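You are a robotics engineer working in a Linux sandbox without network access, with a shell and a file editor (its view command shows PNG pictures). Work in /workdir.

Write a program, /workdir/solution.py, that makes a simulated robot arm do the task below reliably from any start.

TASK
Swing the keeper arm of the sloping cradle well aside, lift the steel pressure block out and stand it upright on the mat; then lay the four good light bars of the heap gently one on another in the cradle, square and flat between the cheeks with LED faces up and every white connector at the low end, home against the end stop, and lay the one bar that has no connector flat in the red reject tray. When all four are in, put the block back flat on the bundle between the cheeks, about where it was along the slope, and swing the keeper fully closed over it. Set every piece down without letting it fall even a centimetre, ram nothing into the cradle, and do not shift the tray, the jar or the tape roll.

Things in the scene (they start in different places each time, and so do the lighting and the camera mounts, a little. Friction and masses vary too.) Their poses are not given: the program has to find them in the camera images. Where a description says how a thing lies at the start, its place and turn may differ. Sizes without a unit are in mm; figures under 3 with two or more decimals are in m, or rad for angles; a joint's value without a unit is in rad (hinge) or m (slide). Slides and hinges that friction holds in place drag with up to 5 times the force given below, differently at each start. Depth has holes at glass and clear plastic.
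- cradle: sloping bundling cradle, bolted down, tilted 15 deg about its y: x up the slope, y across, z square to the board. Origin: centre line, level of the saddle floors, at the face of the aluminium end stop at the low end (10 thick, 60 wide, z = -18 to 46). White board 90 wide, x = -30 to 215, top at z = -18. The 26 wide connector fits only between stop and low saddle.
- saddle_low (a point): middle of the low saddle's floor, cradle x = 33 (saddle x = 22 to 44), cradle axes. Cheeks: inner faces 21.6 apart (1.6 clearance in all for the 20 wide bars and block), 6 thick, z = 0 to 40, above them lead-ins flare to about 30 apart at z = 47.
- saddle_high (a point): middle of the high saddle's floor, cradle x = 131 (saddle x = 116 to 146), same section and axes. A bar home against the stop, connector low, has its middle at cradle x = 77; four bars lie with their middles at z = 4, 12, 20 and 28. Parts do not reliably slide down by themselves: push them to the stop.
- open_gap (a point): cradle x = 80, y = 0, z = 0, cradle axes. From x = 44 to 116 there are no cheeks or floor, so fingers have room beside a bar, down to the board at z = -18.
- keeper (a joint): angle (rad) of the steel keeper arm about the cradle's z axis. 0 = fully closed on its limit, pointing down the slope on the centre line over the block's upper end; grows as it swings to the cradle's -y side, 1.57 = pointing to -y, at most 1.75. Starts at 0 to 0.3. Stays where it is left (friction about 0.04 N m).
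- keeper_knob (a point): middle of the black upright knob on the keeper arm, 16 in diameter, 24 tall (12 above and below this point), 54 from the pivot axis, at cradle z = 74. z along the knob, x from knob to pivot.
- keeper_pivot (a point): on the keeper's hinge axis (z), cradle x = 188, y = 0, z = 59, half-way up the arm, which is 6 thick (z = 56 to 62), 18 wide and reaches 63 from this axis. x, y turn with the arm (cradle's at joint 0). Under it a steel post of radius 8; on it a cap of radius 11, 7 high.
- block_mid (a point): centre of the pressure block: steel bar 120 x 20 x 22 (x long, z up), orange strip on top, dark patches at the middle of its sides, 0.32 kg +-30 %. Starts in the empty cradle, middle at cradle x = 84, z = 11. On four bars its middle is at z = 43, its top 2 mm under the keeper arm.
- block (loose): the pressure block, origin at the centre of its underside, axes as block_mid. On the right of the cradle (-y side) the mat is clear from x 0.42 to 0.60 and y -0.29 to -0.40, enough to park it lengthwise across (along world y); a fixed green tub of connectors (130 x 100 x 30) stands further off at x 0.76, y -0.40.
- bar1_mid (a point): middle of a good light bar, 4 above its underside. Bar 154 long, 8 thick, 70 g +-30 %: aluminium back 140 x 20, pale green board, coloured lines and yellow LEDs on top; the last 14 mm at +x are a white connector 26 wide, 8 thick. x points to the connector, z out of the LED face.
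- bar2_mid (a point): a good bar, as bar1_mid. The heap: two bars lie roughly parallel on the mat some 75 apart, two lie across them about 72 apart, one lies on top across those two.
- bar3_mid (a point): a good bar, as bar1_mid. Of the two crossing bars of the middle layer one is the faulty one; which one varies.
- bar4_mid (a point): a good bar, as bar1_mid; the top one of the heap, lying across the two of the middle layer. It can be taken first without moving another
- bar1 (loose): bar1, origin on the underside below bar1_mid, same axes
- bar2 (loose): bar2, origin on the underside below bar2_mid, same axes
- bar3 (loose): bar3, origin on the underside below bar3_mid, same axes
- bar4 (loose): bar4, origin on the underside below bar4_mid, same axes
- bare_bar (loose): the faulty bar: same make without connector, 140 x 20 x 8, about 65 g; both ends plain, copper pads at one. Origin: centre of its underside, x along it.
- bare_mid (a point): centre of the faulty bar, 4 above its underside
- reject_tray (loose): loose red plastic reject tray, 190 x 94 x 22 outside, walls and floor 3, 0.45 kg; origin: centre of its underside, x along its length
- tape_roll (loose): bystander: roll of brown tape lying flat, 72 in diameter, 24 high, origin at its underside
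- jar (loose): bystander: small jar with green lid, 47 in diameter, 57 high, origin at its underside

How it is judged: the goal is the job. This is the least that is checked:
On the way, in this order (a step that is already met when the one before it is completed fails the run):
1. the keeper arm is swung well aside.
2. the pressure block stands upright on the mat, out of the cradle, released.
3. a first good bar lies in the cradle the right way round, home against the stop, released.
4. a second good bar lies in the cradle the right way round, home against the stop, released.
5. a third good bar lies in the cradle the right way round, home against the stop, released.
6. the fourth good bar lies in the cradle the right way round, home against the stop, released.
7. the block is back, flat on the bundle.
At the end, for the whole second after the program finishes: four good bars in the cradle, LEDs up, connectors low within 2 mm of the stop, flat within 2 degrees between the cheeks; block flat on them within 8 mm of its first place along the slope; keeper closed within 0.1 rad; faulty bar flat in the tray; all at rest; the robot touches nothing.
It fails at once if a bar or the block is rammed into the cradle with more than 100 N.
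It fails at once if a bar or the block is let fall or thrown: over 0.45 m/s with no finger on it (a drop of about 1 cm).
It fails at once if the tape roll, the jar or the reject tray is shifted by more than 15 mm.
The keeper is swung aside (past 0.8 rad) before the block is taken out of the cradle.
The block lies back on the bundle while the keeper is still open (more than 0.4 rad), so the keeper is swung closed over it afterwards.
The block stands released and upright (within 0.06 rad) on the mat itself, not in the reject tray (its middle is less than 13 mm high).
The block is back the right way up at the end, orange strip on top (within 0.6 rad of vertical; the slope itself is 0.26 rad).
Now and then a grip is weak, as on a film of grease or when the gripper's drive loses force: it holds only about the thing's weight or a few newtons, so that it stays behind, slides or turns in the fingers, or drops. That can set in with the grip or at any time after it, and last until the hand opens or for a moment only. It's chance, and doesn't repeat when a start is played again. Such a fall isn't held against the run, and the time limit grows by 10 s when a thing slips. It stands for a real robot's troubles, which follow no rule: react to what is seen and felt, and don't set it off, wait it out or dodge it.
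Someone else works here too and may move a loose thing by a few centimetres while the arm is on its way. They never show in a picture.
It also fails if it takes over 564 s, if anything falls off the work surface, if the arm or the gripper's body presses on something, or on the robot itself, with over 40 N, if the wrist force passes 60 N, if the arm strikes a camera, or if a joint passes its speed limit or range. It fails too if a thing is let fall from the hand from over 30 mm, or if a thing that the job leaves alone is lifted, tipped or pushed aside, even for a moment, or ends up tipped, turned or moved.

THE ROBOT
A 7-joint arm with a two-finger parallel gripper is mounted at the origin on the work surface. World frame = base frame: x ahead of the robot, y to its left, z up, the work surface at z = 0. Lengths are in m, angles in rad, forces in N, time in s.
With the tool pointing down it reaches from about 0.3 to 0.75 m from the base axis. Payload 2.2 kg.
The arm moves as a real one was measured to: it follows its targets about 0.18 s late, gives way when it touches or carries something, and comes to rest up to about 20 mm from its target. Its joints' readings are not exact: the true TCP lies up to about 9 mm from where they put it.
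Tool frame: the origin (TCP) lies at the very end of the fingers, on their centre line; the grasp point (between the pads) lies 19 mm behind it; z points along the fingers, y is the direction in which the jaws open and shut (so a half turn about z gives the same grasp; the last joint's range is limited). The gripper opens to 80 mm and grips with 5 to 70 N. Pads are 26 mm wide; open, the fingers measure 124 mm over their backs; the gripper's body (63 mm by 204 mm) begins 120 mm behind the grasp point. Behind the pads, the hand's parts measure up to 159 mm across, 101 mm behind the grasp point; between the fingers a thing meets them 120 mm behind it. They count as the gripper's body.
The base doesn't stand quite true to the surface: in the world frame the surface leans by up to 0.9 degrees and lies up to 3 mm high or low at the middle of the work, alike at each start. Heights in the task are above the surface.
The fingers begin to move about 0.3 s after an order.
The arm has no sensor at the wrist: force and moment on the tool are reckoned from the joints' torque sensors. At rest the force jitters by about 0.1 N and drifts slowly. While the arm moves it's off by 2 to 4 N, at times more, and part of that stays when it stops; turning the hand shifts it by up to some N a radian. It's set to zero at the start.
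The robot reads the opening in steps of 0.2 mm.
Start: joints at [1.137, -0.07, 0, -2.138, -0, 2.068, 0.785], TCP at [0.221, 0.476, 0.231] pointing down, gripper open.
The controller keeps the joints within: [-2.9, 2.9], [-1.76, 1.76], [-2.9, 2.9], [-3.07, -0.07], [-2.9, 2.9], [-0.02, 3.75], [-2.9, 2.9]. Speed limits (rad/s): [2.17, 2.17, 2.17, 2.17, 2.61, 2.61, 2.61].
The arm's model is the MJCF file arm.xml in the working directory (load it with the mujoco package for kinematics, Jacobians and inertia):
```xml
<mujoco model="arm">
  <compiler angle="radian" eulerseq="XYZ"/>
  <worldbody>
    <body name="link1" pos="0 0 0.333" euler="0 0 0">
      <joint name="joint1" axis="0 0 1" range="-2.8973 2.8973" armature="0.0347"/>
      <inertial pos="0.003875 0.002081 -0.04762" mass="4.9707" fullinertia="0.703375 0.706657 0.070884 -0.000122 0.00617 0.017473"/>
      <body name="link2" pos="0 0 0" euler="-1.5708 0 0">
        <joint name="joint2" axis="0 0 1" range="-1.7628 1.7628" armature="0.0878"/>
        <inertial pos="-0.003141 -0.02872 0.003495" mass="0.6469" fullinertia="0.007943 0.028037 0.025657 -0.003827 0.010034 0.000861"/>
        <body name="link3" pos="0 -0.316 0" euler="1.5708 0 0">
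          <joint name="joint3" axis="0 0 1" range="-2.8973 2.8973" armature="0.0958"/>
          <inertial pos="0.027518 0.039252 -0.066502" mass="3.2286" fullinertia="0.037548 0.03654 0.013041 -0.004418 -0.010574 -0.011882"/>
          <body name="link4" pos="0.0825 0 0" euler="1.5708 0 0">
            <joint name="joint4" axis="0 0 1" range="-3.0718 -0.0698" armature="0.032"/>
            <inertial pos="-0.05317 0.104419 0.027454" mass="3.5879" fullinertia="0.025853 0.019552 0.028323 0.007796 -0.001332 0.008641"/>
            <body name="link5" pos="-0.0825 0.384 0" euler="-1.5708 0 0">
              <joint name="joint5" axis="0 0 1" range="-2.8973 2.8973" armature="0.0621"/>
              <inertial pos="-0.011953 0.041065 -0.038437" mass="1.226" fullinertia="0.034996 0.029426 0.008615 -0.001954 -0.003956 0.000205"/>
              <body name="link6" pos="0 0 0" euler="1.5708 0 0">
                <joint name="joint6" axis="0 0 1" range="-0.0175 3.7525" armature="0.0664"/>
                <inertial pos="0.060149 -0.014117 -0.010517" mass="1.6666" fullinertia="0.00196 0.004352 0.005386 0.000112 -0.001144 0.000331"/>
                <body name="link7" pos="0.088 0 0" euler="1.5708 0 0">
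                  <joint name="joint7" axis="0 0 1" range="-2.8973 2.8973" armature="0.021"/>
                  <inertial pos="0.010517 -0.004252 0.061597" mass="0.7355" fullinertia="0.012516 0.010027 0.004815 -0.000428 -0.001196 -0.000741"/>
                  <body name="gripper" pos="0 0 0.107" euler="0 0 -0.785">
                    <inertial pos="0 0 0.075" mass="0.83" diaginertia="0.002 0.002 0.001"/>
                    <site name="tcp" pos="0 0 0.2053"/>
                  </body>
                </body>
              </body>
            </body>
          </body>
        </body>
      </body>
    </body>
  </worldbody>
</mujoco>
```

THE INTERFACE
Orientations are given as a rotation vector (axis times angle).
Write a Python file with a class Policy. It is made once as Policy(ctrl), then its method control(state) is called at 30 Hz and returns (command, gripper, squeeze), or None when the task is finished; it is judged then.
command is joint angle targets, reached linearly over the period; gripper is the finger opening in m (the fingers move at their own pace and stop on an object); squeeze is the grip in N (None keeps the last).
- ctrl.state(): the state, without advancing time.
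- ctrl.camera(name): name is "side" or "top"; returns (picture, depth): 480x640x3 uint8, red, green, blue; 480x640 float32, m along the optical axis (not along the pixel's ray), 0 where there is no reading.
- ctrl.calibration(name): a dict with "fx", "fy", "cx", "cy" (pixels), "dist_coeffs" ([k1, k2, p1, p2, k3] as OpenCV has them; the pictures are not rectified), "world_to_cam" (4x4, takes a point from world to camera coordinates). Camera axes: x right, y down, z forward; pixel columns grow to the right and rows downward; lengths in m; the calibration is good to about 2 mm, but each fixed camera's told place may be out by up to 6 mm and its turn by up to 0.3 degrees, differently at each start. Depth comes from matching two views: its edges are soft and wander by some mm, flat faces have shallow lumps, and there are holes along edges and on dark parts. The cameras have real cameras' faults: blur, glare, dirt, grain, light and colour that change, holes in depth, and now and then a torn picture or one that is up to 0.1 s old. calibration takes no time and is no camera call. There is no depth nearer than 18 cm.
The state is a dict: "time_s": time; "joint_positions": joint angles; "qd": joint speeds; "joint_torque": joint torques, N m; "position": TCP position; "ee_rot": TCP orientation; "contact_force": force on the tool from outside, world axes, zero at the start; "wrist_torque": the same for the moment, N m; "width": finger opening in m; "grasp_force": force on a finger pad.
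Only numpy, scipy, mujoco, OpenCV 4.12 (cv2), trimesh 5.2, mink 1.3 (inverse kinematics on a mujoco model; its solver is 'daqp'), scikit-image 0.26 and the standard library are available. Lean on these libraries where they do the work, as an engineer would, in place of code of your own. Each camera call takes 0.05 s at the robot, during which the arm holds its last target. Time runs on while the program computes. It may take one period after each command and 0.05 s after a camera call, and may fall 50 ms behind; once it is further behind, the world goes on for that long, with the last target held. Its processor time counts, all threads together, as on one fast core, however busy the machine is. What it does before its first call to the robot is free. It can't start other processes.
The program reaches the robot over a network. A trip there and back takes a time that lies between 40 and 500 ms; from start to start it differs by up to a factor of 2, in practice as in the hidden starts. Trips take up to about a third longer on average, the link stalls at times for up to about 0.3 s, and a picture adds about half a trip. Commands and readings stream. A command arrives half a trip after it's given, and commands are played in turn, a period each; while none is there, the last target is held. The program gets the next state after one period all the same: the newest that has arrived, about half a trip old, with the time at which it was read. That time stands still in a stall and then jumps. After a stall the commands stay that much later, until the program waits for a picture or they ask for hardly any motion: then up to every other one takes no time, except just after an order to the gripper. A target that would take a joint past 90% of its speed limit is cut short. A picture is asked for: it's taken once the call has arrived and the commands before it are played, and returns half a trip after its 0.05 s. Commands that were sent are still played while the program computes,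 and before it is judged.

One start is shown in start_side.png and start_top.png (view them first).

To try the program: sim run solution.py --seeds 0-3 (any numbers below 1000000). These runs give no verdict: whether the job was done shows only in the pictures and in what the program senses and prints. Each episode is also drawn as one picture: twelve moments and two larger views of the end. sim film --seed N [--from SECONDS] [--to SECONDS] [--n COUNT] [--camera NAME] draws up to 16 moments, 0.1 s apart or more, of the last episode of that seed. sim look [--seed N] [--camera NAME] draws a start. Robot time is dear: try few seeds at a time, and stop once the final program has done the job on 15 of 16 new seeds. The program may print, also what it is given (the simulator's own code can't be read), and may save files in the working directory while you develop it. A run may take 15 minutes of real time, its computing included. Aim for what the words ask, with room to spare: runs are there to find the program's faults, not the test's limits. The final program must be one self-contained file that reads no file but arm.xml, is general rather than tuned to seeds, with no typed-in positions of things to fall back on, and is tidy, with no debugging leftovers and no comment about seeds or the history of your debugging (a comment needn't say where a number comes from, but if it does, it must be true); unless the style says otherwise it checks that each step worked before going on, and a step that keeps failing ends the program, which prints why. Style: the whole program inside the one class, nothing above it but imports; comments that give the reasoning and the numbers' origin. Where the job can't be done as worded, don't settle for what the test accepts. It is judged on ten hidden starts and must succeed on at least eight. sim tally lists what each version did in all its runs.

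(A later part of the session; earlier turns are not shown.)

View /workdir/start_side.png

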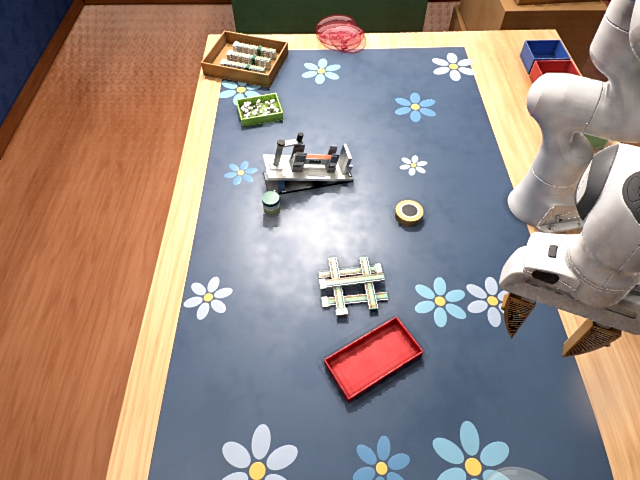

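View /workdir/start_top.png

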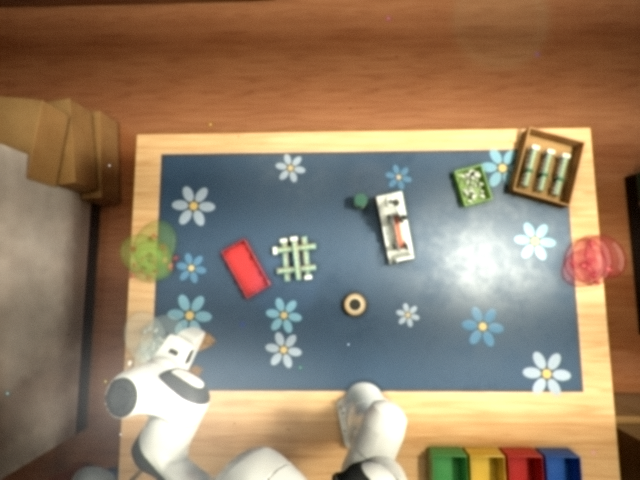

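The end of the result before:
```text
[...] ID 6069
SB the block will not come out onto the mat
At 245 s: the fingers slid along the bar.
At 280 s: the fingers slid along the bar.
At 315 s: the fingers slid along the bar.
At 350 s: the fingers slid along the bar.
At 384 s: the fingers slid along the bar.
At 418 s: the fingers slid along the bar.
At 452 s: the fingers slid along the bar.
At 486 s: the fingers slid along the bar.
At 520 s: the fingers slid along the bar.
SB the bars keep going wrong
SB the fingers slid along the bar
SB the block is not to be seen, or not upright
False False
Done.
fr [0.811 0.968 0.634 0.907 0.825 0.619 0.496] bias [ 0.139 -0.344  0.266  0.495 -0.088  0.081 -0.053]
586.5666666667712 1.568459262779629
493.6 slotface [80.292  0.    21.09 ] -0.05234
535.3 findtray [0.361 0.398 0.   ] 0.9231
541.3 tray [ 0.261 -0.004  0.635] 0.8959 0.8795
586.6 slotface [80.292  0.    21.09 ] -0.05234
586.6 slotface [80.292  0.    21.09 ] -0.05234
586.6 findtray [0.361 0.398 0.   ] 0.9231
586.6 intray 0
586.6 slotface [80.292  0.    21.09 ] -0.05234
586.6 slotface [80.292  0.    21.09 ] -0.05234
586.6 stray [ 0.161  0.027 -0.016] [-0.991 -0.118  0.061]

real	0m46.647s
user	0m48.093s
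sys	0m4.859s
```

```bash
cd /workdir; time sim run dbg.py --seeds 2-4; for d in data/run_*; do echo == $d; grep -v -e ' face ' -e fingers $d/log.txt | cut -c1-130; done
```

```text
seed 2: ran (305.89 s, 4.3 s of it while the program computed)
  peaks (forces smoothed over 0.04 s; joint_speed as a share of its limit): {'wrist_N': 9.19, 'joint_speed': 0.64}
  printed:
    ID 8401
    Giving up: the block was disturbed by closing the keeper.
    fr [0.805 1.144 0.631 0.853 0.897 0.571 0.448] bias [-0.359 -0.13  -0.161  0.048 -0.015 -0.07   0.074]
seed 3: ran (501.64 s, 9.75 s of it while the program computed)
  peaks (forces smoothed over 0.04 s; joint_speed as a share of its limit): {'wrist_N': 50.37, 'joint_speed': 0.93}
  printed:
    ID 5168
    At 79 s: a finger came down on something.
    At 161 s: the fingers slid along the bar.
    At 267 s: the fingers slid along the bar.
    At 434 s: the piece keeps catching on its way down.
    At 461 s: a finger came down on something.
    At 473 s: the hand ran into something.
    At 497 s: the hand ran into something.
    Giving up: the hand ran into something.
    fr [0.792 1.156 0.661 1.284 0.841 0.325 0.496] bias [-0.642 -0.098 -0.437 -0.11  -0.138 -0.085  0.021]
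seed 4: ran (381.86 s, 8.07 s of it while the program computed)
  peaks (forces smoothed over 0.04 s; joint_speed as a share of its limit): {'wrist_N': 46.75, 'joint_speed': 0.88}
  printed:
    ID 3665
    At 64 s: the piece slipped out of the fingers.
    At 230 s: the fingers slid along the bar.
    At 249 s: the fingers slid along the bar.
    At 308 s: the fingers slid along the bar.
    No bar is to be seen lying free with its LEDs up.
    At 376 s: a finger came down on something.
    Giving up: the hand ran into something.
    fr [0.408 0.569 0.39  0.75  0.544 0.325 0.275] bias [-0.161  0.335  0.226  0.602 -0.413 -0.212  0.323]
seed 2 drawn, picture: /workdir/pics/film_12_2.png
seed 3 drawn, picture: /workdir/pics/film_12_3.png
seed 4 drawn, picture: /workdir/pics/film_12_4.png
3 run
== data/run_3665
4.3 board 0.9906
4.3 cradle [ 0.416 -0.16   0.038] -0.209 0.5026
4.3 bar True [0.508 0.041 0.016] 0.1179 0.02239 [0.154 0.396 1.509] 0.7364
14.5 kin [-6.307 -0.576 -3.583 -0.68   1.933  0.817  1.024  0.234 -1.265  0.032 -0.585] [-0.046  0.01   0.022]
23.4 kin [-3.996 -1.188 -4.49   3.541 -0.512  3.625  1.621  0.41  -3.026 -0.312 -1.825] [-0.314  0.424  0.319 -0.548  0.084 -0.135
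33.4 kin [-1.922 -1.736 -4.756  1.881 -3.869  5.426  2.004  1.204 -5.052  0.42  -3.721] [ 0.079  0.684  0.229 -0.006 -0.334 -0.889
38.0 kin [-0.327 -0.845 -4.891  1.55  -6.054  5.182  1.897  0.272 -7.867  3.935 -4.096] [-0.002  0.656  0.754  0.793 -0.177 -0.379
38.0 keeper -0.1 -0.01515 0.7778
48.7 keeper hand [177.199 -49.734  66.501] [-1.9    1.318  0.628]
55.6 keeper 1.32 1.317 0.8889
55.6 slotface [79.905  0.    19.646] -0.01341
55.6 slotface [79.905  0.    19.646] -0.01341
55.6 spot [ 0.448 -0.352  0.   ]
55.6 slotface [79.905  0.    19.646] -0.01341
55.6 slotface [79.905  0.    19.646] -0.01341
61.7 down [-0.181  0.519  2.985] 0
63.1 closed [-0.113  1.9    2.912] 0.01757 31.68
72.7 slotface [79.959  0.    19.846] -0.02039
72.7 slotface [79.959  0.    19.846] -0.02039
72.7 slotface [79.959  0.    19.846] -0.02039
72.7 slotface [79.959  0.    19.846] -0.02039
72.7 spot [ 0.448 -0.352  0.   ]
72.7 slotface [79.959  0.    19.846] -0.02039
72.7 slotface [79.959  0.    19.846] -0.02039
78.0 down [-0.576  0.195  3.113] 0
79.4 closed [-0.481  2.077  3.016] 0.01665 50
84.2 slot 0.9286 3.029
88.0 slot -27.77 35.2
91.9 grip [-3.51   2.749 -2.546] 1 1
99.8 lowered [ 0.827  0.481 -0.054] [ 3.108 -1.867 -1.634]
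107.9 slotface [ 69.575   0.    -18.906] -0.0558
107.9 slotface [ 69.575   0.    -18.906] -0.0558
107.9 block [ 0.448 -0.348  0.   ] [ 0.45  -0.352  0.022] 1
107.9 bar True [0.508 0.041 0.016] 0.1245 0.02106 [-0.021  0.354  1.419] 0.6818
113.0 hover [ -0.001  -0.028 -10.248] 0.7184 1
115.6 down [-0.273  0.266  0.876] 0
116.9 closed [-0.274  0.265  0.876] 0.01519 30
124.0 grip [ -1.452   0.651 -12.919] 0.7848 0.9091
126.9 above [-2.902  0.304 55.334] [-1.174 -2.936 -2.644]
131.3 lowered [-2.757  0.029 -0.653] [ 0.36  -2.178  4.099]
133.1 pushed 3 [ 0.332  0.121 -0.696] [-3.609 -3.484  2.889] 30
134.0 pushed 7 [ 1.064  0.037 -0.973] [-5.071 -2.785  5.079] 30
141.3 slotface [75.976  0.     4.981] 0.05399
145.1 slotface [76.202  0.     5.824] 0.0295
145.1 bar True [0.474 0.043 0.008] 1.587 0.01552 [0.726 0.32  1.097] 0.8298
149.8 hover [ 0.191 -0.204 -2.351] 0.8333 1
152.4 down [-0.083  0.187  0.928] 0
153.6 closed [-0.08   0.189  0.927] 0.01519 30
159.1 grip [-2.374  0.097  4.121] 0.8462 0.9091
161.8 above [-3.312 -0.031 46.866] [-2.698 -3.035 -1.236]
165.8 lowered [-2.836  0.049 -0.701] [ 1.515 -3.385  4.584]
167.6 pushed 3 [ 0.703  0.253 -0.734] [-0.72  -3.403  0.996] 30
168.5 pushed 7 [ 1.39   0.146 -0.982] [-3.978 -2.896  5.6  ] 30
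175.5 slotface [78.59   0.    14.738] -0.1227
179.3 slotface [78.424  0.    14.117] 0.001723
179.3 bar False [0.546 0.043 0.008] -1.672 0.01521 [ 1.096 -0.081 -0.096] 0.8095
184.1 hover [0.058 0.281 0.526] 0.8333 1
186.5 down [-0.698 -0.062  0.299] 0
187.9 closed [-0.706 -0.019  0.311] 0.01555 30
187.9 findtray [0.594 0.359 0.   ] 0.9727
193.6 tray [0.019 0.09  0.305] 0.9596 0.973
197.8 lowered [-0.194  0.577  0.222] [-1.574 -2.682  3.365]
206.1 findtray [0.594 0.359 0.   ] 0.9635
206.1 intray 280
206.1 bar True [0.508 0.003 0.   ] 3.095 0.00759 [0.154 0.493 1.593] 0.8796
210.9 hover [-0.067  0.162  5.142] 0.8704 0.9167
213.5 down [ 0.32  -0.041  0.994] 0
214.7 closed [ 0.323 -0.039  0.992] 0.01519 30
219.6 grip [-2.016 -0.324  0.216] 0.8101 0.8182
221.3 above [-2.769 -0.063 38.716] [-1.88  -3.759 -1.933]
224.9 lowered [-2.957 -0.068 -0.658] [ 1.39  -4.443  4.276]
226.6 pushed 3 [ 0.056  0.091 -0.679] [-1.421 -3.462  2.889] 30
227.7 pushed 7 [ 1.292 -0.144 -0.97 ] [-4.355 -3.766  7.324] 30
237.0 slotface [80.634  0.    22.367] -0.02267
237.0 slotface [80.634  0.    22.367] -0.02267
242.0 down [ 0.777 -0.272  0.709] 0
243.2 closed [ 0.776 -0.273  0.708] 0.01501 30
245.2 pushed 3 [ 5.719 -0.211 -1.958] [-3.226 -3.164  1.699] 11.53
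246.5 pushed 7 [19.95  -0.324 -6.957] [-1.956 -1.888 -0.473] 11.53
255.7 slotface [80.349  0.    21.303] 0.09449
259.5 slotface [80.522  0.    21.948] -0.02827
264.7 down [ 1.031 -0.302  0.888] 0
265.9 closed [ 1.032 -0.301  0.888] 0.01501 30
267.6 pushed 3 [ 0.389  0.282 -0.1  ] [-2.794 -4.479  0.34 ] 30
268.6 pushed 7 [ 0.823  0.231 -0.279] [-6.385 -4.959  1.509] 30
275.7 slotface [80.238  0.    20.888] 0.02952
279.6 slotface [80.308  0.    21.15 ] 0.001436
279.6 bar True [0.508 0.08  0.   ] -0.01165 0.007166 [0.191 1.736 0.494] 0.9732
285.8 hover [-0.003 -0.075  1.071] 0.9619 1
288.3 down [-0.515  0.187  0.853] 0
289.6 closed [-0.513  0.184  0.854] 0.01537 30
296.9 grip [-2.327 -0.131  1.084] 0.8101 0.7273
299.6 above [-3.199  0.184 30.928] [-0.481 -4.176 -0.588]
303.0 lowered [-2.881 -0.206 -0.717] [ 0.69  -3.89   3.691]
304.7 pushed 3 [-0.392 -0.157 -0.741] [-1.899 -3.58   0.642] 30
305.8 pushed 7 [ 0.884 -0.366 -1.038] [-4.75  -3.501  5.674] 30.01
315.0 slotface [82.644  0.    29.866] -0.05357
315.0 slotface [82.644  0.    29.866] -0.05357
320.0 down [ 1.092 -0.179  0.841] 0
321.2 closed [ 1.091 -0.178  0.842] 0.01501 30
323.0 pushed 3 [ 2.072 -0.021 -0.123] [-2.028 -3.436  1.692] 30
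323.9 pushed 7 [ 2.464 -0.068 -0.29 ] [-4.978 -2.821  2.803] 30
331.1 slotface [82.291  0.    28.549] -0.03852
334.8 slotface [82.256  0.    28.42 ] 0.003825
334.8 findtray [0.594 0.359 0.   ] 0.9727
334.8 intray 299
338.6 findtray [0.594 0.359 0.   ] 0.9727
338.6 intray 302
338.6 intray [0.592 0.355 0.01 ] 0.001684
338.6 bar False [0.594 0.356 0.   ] -3.138 0.01065 [0.828 0.226 0.173] 0.7686
343.7 hover [ 0.102 -0.025  1.247] 0.7089 0.6875
346.2 down [-0.517  0.274  2.631] 1.422
347.8 closed [-0.152  0.488  3.645] 0.01555 30
347.8 findtray [0.594 0.359 0.   ] 0.9727
350.8 tray [-0.005  0.217 -0.39 ] 0.9444 0.973
354.9 lowered [ 0.025 -0.1   -2.518] [-2.159 -3.106  0.089]
363.3 findtray [0.594 0.359 0.   ] 0.9726
363.3 intray 279
363.3 stray [ 0.173 -0.052 -0.038] [-0.099 -0.508 -0.856]
376.0 down [0.584 0.788 5.035] 0.005731
== data/run_5168
5.0 board 0.9612
5.0 cradle [ 0.509 -0.222  0.038] 0.04022 0.5872
5.0 bar True [0.542 0.155 0.016] -0.02563 0.02346 [0.017 1.608 0.377] 0.7627
14.6 kin [-5.451 -0.507 -3.441 -1.042  1.929  1.301  0.967  0.37  -1.069  0.064 -0.492] [-0.037  0.004  0.019]
24.4 kin [-3.525  1.179 -3.969  2.859 -0.293  1.416  1.988 -0.158 -3.578 -0.562 -2.152] [-0.16   0.321  0.164 -0.505  0.072 -0.147
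35.0 kin [-1.926  1.015 -4.678  1.204 -3.867  2.303  1.875  0.458 -5.261 -0.188 -3.628] [-0.002  0.411  0.04  -0.056 -0.054 -0.598
39.2 kin [-1.004  1.304 -4.201  1.479 -4.083  2.887  2.058 -0.195 -6.507  1.956 -4.316] [ 0.029  0.364  0.269  0.33  -0.035 -0.023
39.2 keeper 0.08 0.1906 0.9444
49.7 keeper hand [178.447 -53.574  66.739] [-2.404 -1.386 -2.139]
57.7 keeper 1.34 1.337 0.8333
57.7 slotface [79.151 -0.    16.831] 0.03876
62.3 slotface [79.273 -0.    17.286] 0.159
62.3 stray [ 0.163 -0.054 -0.013] [-0.331 -0.609 -0.721]
62.3 spot [ 0.448 -0.36   0.   ]
62.3 slotface [79.273 -0.    17.286] 0.159
67.3 slotface [79.361 -0.    17.616] 0.1204
79.5 down [ -3.25  -22.628  21.893] 0
88.9 slotface [79.716 -0.    18.939] 0.1475
88.9 slotface [79.716 -0.    18.939] 0.1475
88.9 slotface [79.716 -0.    18.939] 0.1475
93.3 slotface [79.839 -0.    19.397] 0.04547
93.3 spot [ 0.44 -0.36  0.  ]
93.3 slotface [79.839 -0.    19.397] 0.04547
93.3 slotface [79.839 -0.    19.397] 0.04547
100.5 down [0.361 0.824 2.85 ] 0
101.8 closed [-0.353 -1.877  3.023] 0.01775 49.98
106.9 slot -2.673 -0.5278
110.7 slot -26.69 21.62
116.1 grip [-1.439  1.898  2.35 ] 1 1
124.1 lowered [ 0.919  0.249 -0.164] [ 0.858  1.515 -1.555]
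132.7 slotface [ 70.138  -0.    -16.804] -0.02586
132.7 slotface [ 70.138  -0.    -16.804] -0.02586
132.7 block [ 0.44  -0.355  0.   ] [ 0.44  -0.362  0.021] 1
132.7 bar True [0.542 0.155 0.016] -0.02785 0.02241 [0.017 1.632 0.386] 0.7966
137.5 hover [0.029 0.047 1.323] 0.839 1
140.2 down [-0.29   0.387  1.111] 0
141.4 closed [-0.291  0.387  1.111] 0.01739 30
148.2 grip [-1.388  0.018  6.289] 0.8267 1
151.2 above [-3.429  0.1   54.986] [ 1.75   0.951 -0.064]
155.8 lowered [-3.025 -0.375 -0.275] [ 1.803  1.061 -0.42 ]
157.6 pushed 3 [ 0.646 -0.011 -0.362] [-0.996  1.041  0.13 ] 30
158.9 pushed 7 [ 1.777  0.057 -0.539] [-5.287 -0.442  5.036] 30
169.3 slotface [75.885 -0.     4.641] 0.06096
173.7 slotface [75.505 -0.     3.226] 0.07069
173.7 stray [ 0.064 -0.006  0.007] [-0.994 -0.097  0.051]
173.7 slotface [75.505 -0.     3.226] 0.07069
179.6 down [ 0.144 -0.405  0.843] 0
180.9 closed [0.131 0.353 1.016] 0.01757 30
184.9 grip [ -1.62   -5.246 -39.3  ] 0.8133 0.9091
184.9 grip2 [ -0.169   4.449 -49.638] 0.8158 0.9091 0.72112024
184.9 grip2 [ -0.143   4.505 -50.729] 0.7105 0.8182 -0.73431313
188.1 above [-3.574  0.15  55.047] [ 1.335  0.917 -2.154]
192.6 lowered [-2.47  -0.363 -0.537] [ 0.797  0.605 -0.503]
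194.6 pushed 3 [ 1.681 -0.051 -0.733] [-1.065  2.19   1.527] 30
195.5 pushed 7 [ 1.921 -0.097 -0.844] [-4.009  2.091  1.296] 30
203.7 slotface [75.743 -0.     4.111] 0.1016
208.1 slotface [76.023 -0.     5.156] 0.07287
208.1 bar False [0.499 0.159 0.008] -1.728 0.01654 [ 1.373 -0.05  -0.19 ] 0.8495
212.8 hover [-0.027 -0.008  1.174] 0.8506 1
215.4 down [0.178 0.046 1.   ] 0
216.8 closed [0.178 0.046 0.999] 0.01739 30
216.8 findtray [0.395 0.421 0.   ] 0.9478
222.5 tray [1.879 0.867 2.495] 0.9085 0.9767
226.7 lowered [-0.159  1.017  0.39 ] [1.001 0.996 0.013]
235.4 findtray [0.395 0.421 0.   ] 0.9565
235.4 intray 450
235.4 intray [0.396 0.416 0.01 ] -0.004702
235.4 bar True [0.571 0.154 0.008] 1.41 0.0156 [0.088 0.284 1.685] 0.8476
240.4 hover [-0.099 -0.395  1.387] 0.8068 0.6923
243.1 down [-0.038  0.164  0.959] 0
244.4 closed [-0.037  0.165  0.959] 0.01739 30
252.3 grip [  2.528  -0.52  -26.603] 0.8267 0.9091
257.7 above [-2.921  0.014 47.084] [ 2.221  1.465 -0.452]
261.8 lowered [-2.783  0.114 -0.299] [ 6.36  -0.875  0.952]
263.7 pushed 3 [ 0.638 -0.032 -0.358] [-0.394  0.594  2.614] 30
264.8 pushed 7 [ 2.26   0.03  -0.539] [-2.7    0.818  4.235] 30
276.4 slotface [77.493 -0.    10.643] 0.1008
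280.7 slotface [77.827 -0.    11.891] 0.136
280.7 stray [ 0.077 -0.007  0.015] [-0.999 -0.029  0.021]
280.7 slotface [77.827 -0.    11.891] 0.136
289.9 down [ 0.021 -0.353  0.891] 0
291.3 closed [0.055 0.36  1.043] 0.01775 30
295.3 grip [ -3.228   0.102 -33.93 ] 0.7067 0.9091
295.3 grip2 [  -3.542   -0.343 -121.205] 0.7895 1 0.45327687
295.3 grip2 [  -3.608   -0.028 -123.383] 0.7467 1 -0.4373188
298.4 above [-2.705 -0.201 47.061] [ 1.953  1.377 -2.481]
302.8 lowered [-2.529 -0.554 -2.628] [ 0.807  2.18  -1.834]
304.6 pushed 3 [ 1.772 -0.827 -4.458] [-0.183  2.77  -2.832] 30
305.6 pushed 7 [ 1.962 -0.894 -4.555] [-2.786  3.004 -2.655] 30
313.6 slotface [77.726 -0.    11.512] 0.08688
318.2 slotface [77.974 -0.    12.439] 0.07519
318.2 bar True [0.389 0.414 0.   ] -2.632 0.01077 [0.201 0.574 0.42 ] 0.8235
318.2 bar True [0.533 0.117 0.   ] 3.116 0.008986 [0.127 0.464 1.747] 0.8696
324.3 hover [ 0.001 -0.143  5.369] 0.8609 0.9231
326.9 down [-0.739 -0.195  1.314] 0
328.2 closed [-0.74  -0.195  1.314] 0.01739 29.99
334.0 grip [-1.186 -0.865  9.297] 0.8553 0.9091
339.1 above [-2.736  0.006 39.041] [ 1.685  2.428 -1.905]
342.8 lowered [-2.865 -0.147 -0.388] [2.4   2.986 0.997]
344.7 pushed 3 [ 1.69   0.086 -0.443] [-2.364  2.006 -0.252] 29.99
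345.7 pushed 7 [ 1.953 -0.006 -0.579] [-5.256  1.964  0.894] 29.99
353.6 slotface [80.64 -0.   22.39] 0.03782
353.6 slotface [80.64 -0.   22.39] 0.03782
353.6 bar True [0.54  0.192 0.   ] -0.1084 0.008121 [0.143 1.954 0.474] 0.9667
359.7 hover [ 0.006 -0.043  0.042] 0.9811 1
362.5 down [-0.594 -0.02   0.842] 0
363.8 closed [-0.592 -0.019  0.844] 0.01739 30
370.9 grip [-1.114 -0.602 -0.243] 0.8158 1
373.8 above [-3.379  0.021 31.154] [-1.069  1.502 -1.273]
377.2 lowered [-2.891 -0.12  -0.353] [2.096 0.324 0.845]
379.1 pushed 3 [ 1.39   0.48  -0.394] [-0.815  2.055 -0.252] 30
380.1 pushed 7 [ 1.657  0.38  -0.54 ] [-4.565  2.655  1.671] 30
388.1 slotface [81.808 -0.    26.748] 0.159
392.6 slotface [81.708 -0.    26.374] 0.0615
392.6 slotface [81.708 -0.    26.374] 0.0615
397.0 slotface [81.763 -0.    26.581] 0.1295
397.0 stray [ 0.074 -0.008  0.029] [-0.995 -0.095 -0.023]
402.9 down [ 0.178 -0.236  0.935] 0
404.2 closed [-0.327 -6.294 -0.024] 0.01867 29.08
410.4 grip [ 0.893 -5.178  9.72 ] 0.7467 1
410.4 grip2 [ 0.788 -2.939 36.18 ] 0.6133 0.8182 0.45865655
410.4 grip2 [ 0.758 -3.053 35.854] 0.6053 0.7273 -0.46471775
413.4 above [-2.844 -0.178 31.173] [ 1.046  2.198 -2.923]
416.4 lowered [-3.442 -0.069  9.346] [3.105 0.286 3.673]
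420.4 lowered [-0.855 -0.168  9.357] [4.265 1.357 5.023]
424.5 lowered [-5.004 -0.095  9.34 ] [3.759 0.167 4.782]
428.6 lowered [-3.709 -0.021  9.322] [3.377 0.901 6.148]
432.6 lowered [-3.354 -0.213  9.33 ] [ 2.879 -0.017  5.887]
442.8 lowered [-0.592 -0.092  1.988] [1.487 2.411 0.953]
451.6 slotface [77.812 -0.    11.833] 0.1082
451.6 slotface [77.812 -0.    11.833] 0.1082
451.6 stray [ 0.201 -0.03  -0.05 ] [-0.257 -0.906  0.335]
461.0 down [-3.162  2.676 64.388] 2.454
470.2 slotface [77.91  -0.    12.202] 0.1204
470.2 slotface [77.91  -0.    12.202] 0.1204
470.2 stray [ 0.2   -0.036 -0.061] [-0.274 -0.932 -0.239]
482.4 slotface [78.1   -0.    12.909] 0.1614
482.4 slotface [78.1   -0.    12.909] 0.1614
482.4 stray [ 0.188 -0.037  0.042] [ 0.335 -0.902  0.273]
493.3 down [ 0.13  -1.79   0.277] 0
494.5 closed [0.104 2.656 0.741] 0.01592 29.45
== data/run_8401
4.8 board 0.9907
4.8 cradle [ 0.538 -0.058  0.038] -0.2012 0.5619
4.8 bar True [0.476 0.177 0.016] -0.4297 0.02229 [0.052 1.799 0.381] 0.8814
13.7 kin [ 2.141  1.371 -4.551 -1.453  2.056 -0.077  0.417 -0.019 -0.04   0.     0.079] [ 0.015 -0.012  0.018]
23.3 kin [ 6.314  2.221 -3.509  1.878  0.755  3.291  2.171  0.313 -3.94  -0.276 -2.042] [-0.083  0.304  0.154 -0.502  0.082 -0.163
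33.0 kin [ 7.865  2.141 -4.608  0.876 -3.884  4.373  1.987  1.266 -5.391  0.83  -3.524] [ 0.275  0.515 -0.221  0.226 -0.052 -0.929
37.3 kin [ 8.18   2.415 -4.541  0.719 -4.012  4.836  1.709  0.628 -5.993  2.891 -4.19 ] [ 0.399  0.573  0.026  0.568  0.115 -0.614
37.3 keeper -0.04 0.05136 1
48.2 keeper hand [175.187 -51.433  66.235] [-1.947  0.463 -0.198]
55.7 keeper 1.26 1.281 1
55.7 slotface [79.884 -0.    19.566] 0.03519
55.7 slotface [79.884 -0.    19.566] 0.03519
55.7 spot [ 0.448 -0.352  0.   ]
55.7 slotface [79.884 -0.    19.566] 0.03519
55.7 slotface [79.884 -0.    19.566] 0.03519
61.9 down [-0.278  0.005  2.921] 0
63.2 closed [-0.286  0.077  2.921] 0.01775 50
68.1 slot -0.3828 1.669
71.9 slot -23.27 23.76
77.2 grip [-1.019 -1.332 -3.394] 1 1
85.3 lowered [0.015 0.482 0.459] [ 0.154 -0.804 -0.544]
93.6 slotface [ 69.926  -0.    -17.597] -0.02645
93.6 slotface [ 69.926  -0.    -17.597] -0.02645
93.6 block [ 0.448 -0.351  0.   ] [ 0.448 -0.356  0.02 ] 1
93.6 bar True [0.476 0.177 0.016] -0.4293 0.02213 [0.043 1.785 0.381] 0.8814
98.1 hover [-0.143 -0.034 -2.08 ] 0.9048 1
100.8 down [-0.102 -0.074  0.974] 0
102.1 closed [-0.099 -0.074  0.975] 0.01739 30
108.8 grip [ -0.316  -1.652 -17.954] 0.8875 0.9091
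110.4 above [-2.677  0.457 54.956] [ 1.524  2.349 -1.091]
114.8 lowered [-2.849 -0.106  0.684] [1.589 2.757 1.832]
116.7 pushed 3 [ 1.259 -0.095  0.73 ] [0.782 2.69  2.887] 30
117.7 pushed 7 [ 1.674 -0.065  0.545] [-3.928  2.831  2.993] 30
125.7 slotface [76.625 -0.     7.404] 0.01436
125.7 slotface [76.625 -0.     7.404] 0.01436
125.7 bar True [0.445 0.189 0.008] 1.003 0.01597 [-0.083  0.093  1.531] 0.783
130.4 hover [-0.279 -0.409  1.466] 0.7838 0.9
133.2 down [-0.192 -0.145  1.29 ] 0
134.4 closed [-0.196 -0.147  1.288] 0.01739 30
141.6 grip [1.735 1.64  9.393] 0.9 1
144.3 above [-2.67  -0.395 47.273] [ 2.257 -1.285 -1.584]
148.4 lowered [-2.843 -0.178  0.63 ] [ 2.861 -0.825  1.715]
150.3 pushed 3 [ 0.895 -0.123  0.618] [-0.024  1.21   1.719] 30
151.3 pushed 7 [ 1.322 -0.095  0.426] [-4.018  1.444  2.259] 30
159.1 slotface [78.493 -0.    14.376] -0.05338
159.1 slotface [78.493 -0.    14.376] -0.05338
159.1 bar False [0.506 0.154 0.008] -1.996 0.01621 [ 1.329 -0.096 -0.096] 0.8261
164.9 hover [-0.329 -0.752 -0.57 ] 0.8143 1
167.5 down [-0.176  0.13   0.664] 0
168.9 closed [-0.178  0.13   0.664] 0.01739 30
168.9 findtray [0.579 0.412 0.   ] 1
174.4 tray [0.002 0.259 0.315] 1 1
178.6 lowered [-0.237  0.01   0.038] [1.289 0.124 1.697]
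187.3 findtray [0.579 0.412 0.   ] 1
187.3 intray 403
187.3 intray [0.577 0.41  0.01 ] -0.007415
187.3 bar True [0.457 0.137 0.   ] -0.4881 0.008 [0.236 1.787 0.482] 0.9735
193.0 hover [-0.164  0.007 -1.487] 0.9706 1
195.6 down [ 0.575 -0.48   0.948] 0
196.9 closed [ 0.574 -0.482  0.946] 0.01739 30
203.8 grip [-0.084 -1.391 -9.   ] 0.8625 0.9091
206.6 above [-3.041  0.31  39.127] [0.551 0.779 0.209]
210.4 lowered [-3.074 -0.11   0.649] [2.89  1.055 3.139]
212.3 pushed 3 [1.539 0.005 0.602] [-0.88   2.127  0.745] 30
213.2 pushed 7 [1.859 0.029 0.458] [-3.829  2.257  1.929] 30
221.1 slotface [80.499 -0.    21.861] 0.03456
221.1 slotface [80.499 -0.    21.861] 0.03456
221.1 bar True [0.492 0.207 0.   ] 2.675 0.007496 [0.214 0.454 1.742] 0.906
225.7 hover [-0.085 -0.184  0.695] 0.8462 0.9286
228.3 down [-0.196  0.173  1.067] 0
229.6 closed [-0.194  0.173  1.066] 0.01739 30
235.0 grip [-0.477 -1.224 -6.055] 0.9 1
236.7 above [-3.065  0.446 31.146] [0.323 0.795 1.107]
239.9 lowered [-3.273 -0.218  0.66 ] [1.507 0.625 2.128]
241.8 pushed 3 [ 1.003 -0.086  0.73 ] [-0.777 -0.144  0.674] 30
242.8 pushed 7 [ 1.337 -0.061  0.572] [-4.569 -0.023  0.827] 30
250.6 slotface [82.936 -0.    30.959] -0.0003975
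250.6 slotface [82.936 -0.    30.959] -0.0003975
250.6 block [ 0.448 -0.351  0.   ] [ 0.448 -0.358  0.02 ] 1
255.4 hover [0.053 0.211 1.305] 1 1
258.2 down [-0.618 -0.102  2.849] 0
259.5 closed [-0.628 -0.119  2.839] 0.01775 50
265.7 grip [ -0.812  -0.916 -15.785] 1 1
270.7 above [-0.173 -0.115 23.404] [ 1.604  0.851 -1.805]
273.5 lowered [-0.439 -0.44   0.613] [3.112 1.927 0.311]
281.2 slotface [88.519 -0.    51.794] -0.06466
281.2 slotface [88.519 -0.    51.794] -0.06466
281.2 onbundle 0.08258 0.08202 1
281.2 keeper 1.28 1.283 1
292.3 keeper hand [135.527   3.163  66.544] [-3.977 -7.884 -0.682]
299.9 keeper -0.04 0.02442 1
299.9 slotface [88.235 -0.    50.732] 0.01476
304.1 slotface [88.598 -0.    52.089] -0.01973
304.1 onbundle 0.07007 0.08202 0.8649

real	11m15.574s
user	0m0.057s
sys	0m0.008s
```

View /workdir/pics/film_12_2.png

```bash
cd /workdir; cat >> dev/view.py <<'E'
import os
def pics(id):
    out=[]
    for f in sorted(glob.glob(f'data/run_{id}/p*.pkl')):
        n,im,d,st=pickle.load(open(f,'rb')); out.append((n,im,d.astype(np.float32)/1e4,st))
    return out
def surveys(id):
    """groups of 2 side + 2 top (or the first 3+3)"""
    P=pics(id); S=[P[:6]]; i=6
    while i<len(P)-3:
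        if [p[0] for p in P[i:i+4]]==['side','side','top','top']: S.append(P[i:i+4]); i+=4
        else: i+=1
    return S
def load_policy(id):
    G={}; exec(open('dbg.py').read(),G); B=G['Base']; R=rd(id); cal=R[0][1]; ctx=[r for r in R if r[0]=='ctx'][-1]; st=[r for r in R if r[0]=='st'][0][1]
    class C:
        q={'side':[],'top':[]}
        def calibration(s,n): return cal[n]
        def state(s): return st
        def camera(s,n): r=s.q[n].pop(0); s.q[n].append(r); return r
    P=B(C()); P.notes=[]; P.note=lambda *a,**k:P.notes.append((a,k))
    for n in ctx[1]: P.cams[n].pose=ctx[1][n]
    P.cradle=P.slot=ctx[2]
    def use(g):
        for n in('side','top'): P.ctrl.q[n]=[(p[1],p[2]) for p in g if p[0]==n]
        P.set_scene(P.shoot('side',len(P.ctrl.q['side'])),P.shoot('top',len(P.ctrl.q['top'])))
    P.use=use; return P
E
cat > a.py <<'E'
from dev.view import *
rows=[]
for id,ks in (('8401',(1,2,3,4,6,7,8,9)),('5168',(1,3,5,7,8,9,10,11)),('3665',(1,3,4,5,7,9,10,11))):
    P=load_policy(id); S=surveys(id); r=[]
    for k in ks:
        P.use(S[k]); sc=P.scene; c=P.project(sc.side.cam,P.apply(P.cradle,[[.09,0,.03]]))[0].astype(int)
        a=up(sc.side.rgb[c[1]-32:c[1]+28,c[0]-40:c[0]+40,::-1].astype(np.uint8),3); cv2.putText(a,'%.0f'%S[k][0][3]['time_s'],(3,14),0,.5,(0,255,255))
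        c=P.project(sc.top.cam,P.apply(P.cradle,[[.09,0,.03]]))[0].astype(int); sl=(slice(c[1]-40,c[1]+40),slice(c[0]-20,c[0]+20))
        X=P.apply(np.linalg.inv(P.cradle)@sc.top.cam.pose,sc.top.cam.rays*sc.top.depth[...,None])
        r.append(np.vstack([a,np.hstack([up(sc.top.rgb[sl][...,::-1].astype(np.uint8),3),cv2.resize(hm(X[...,2],-.025,.06,sc.top.depth>0)[sl],None,fx=3,fy=3,interpolation=0)])]))
    rows.append(np.hstack(r))
cv2.imwrite('o.png',np.vstack(rows))
E
python a.py
```

View /workdir/o.png

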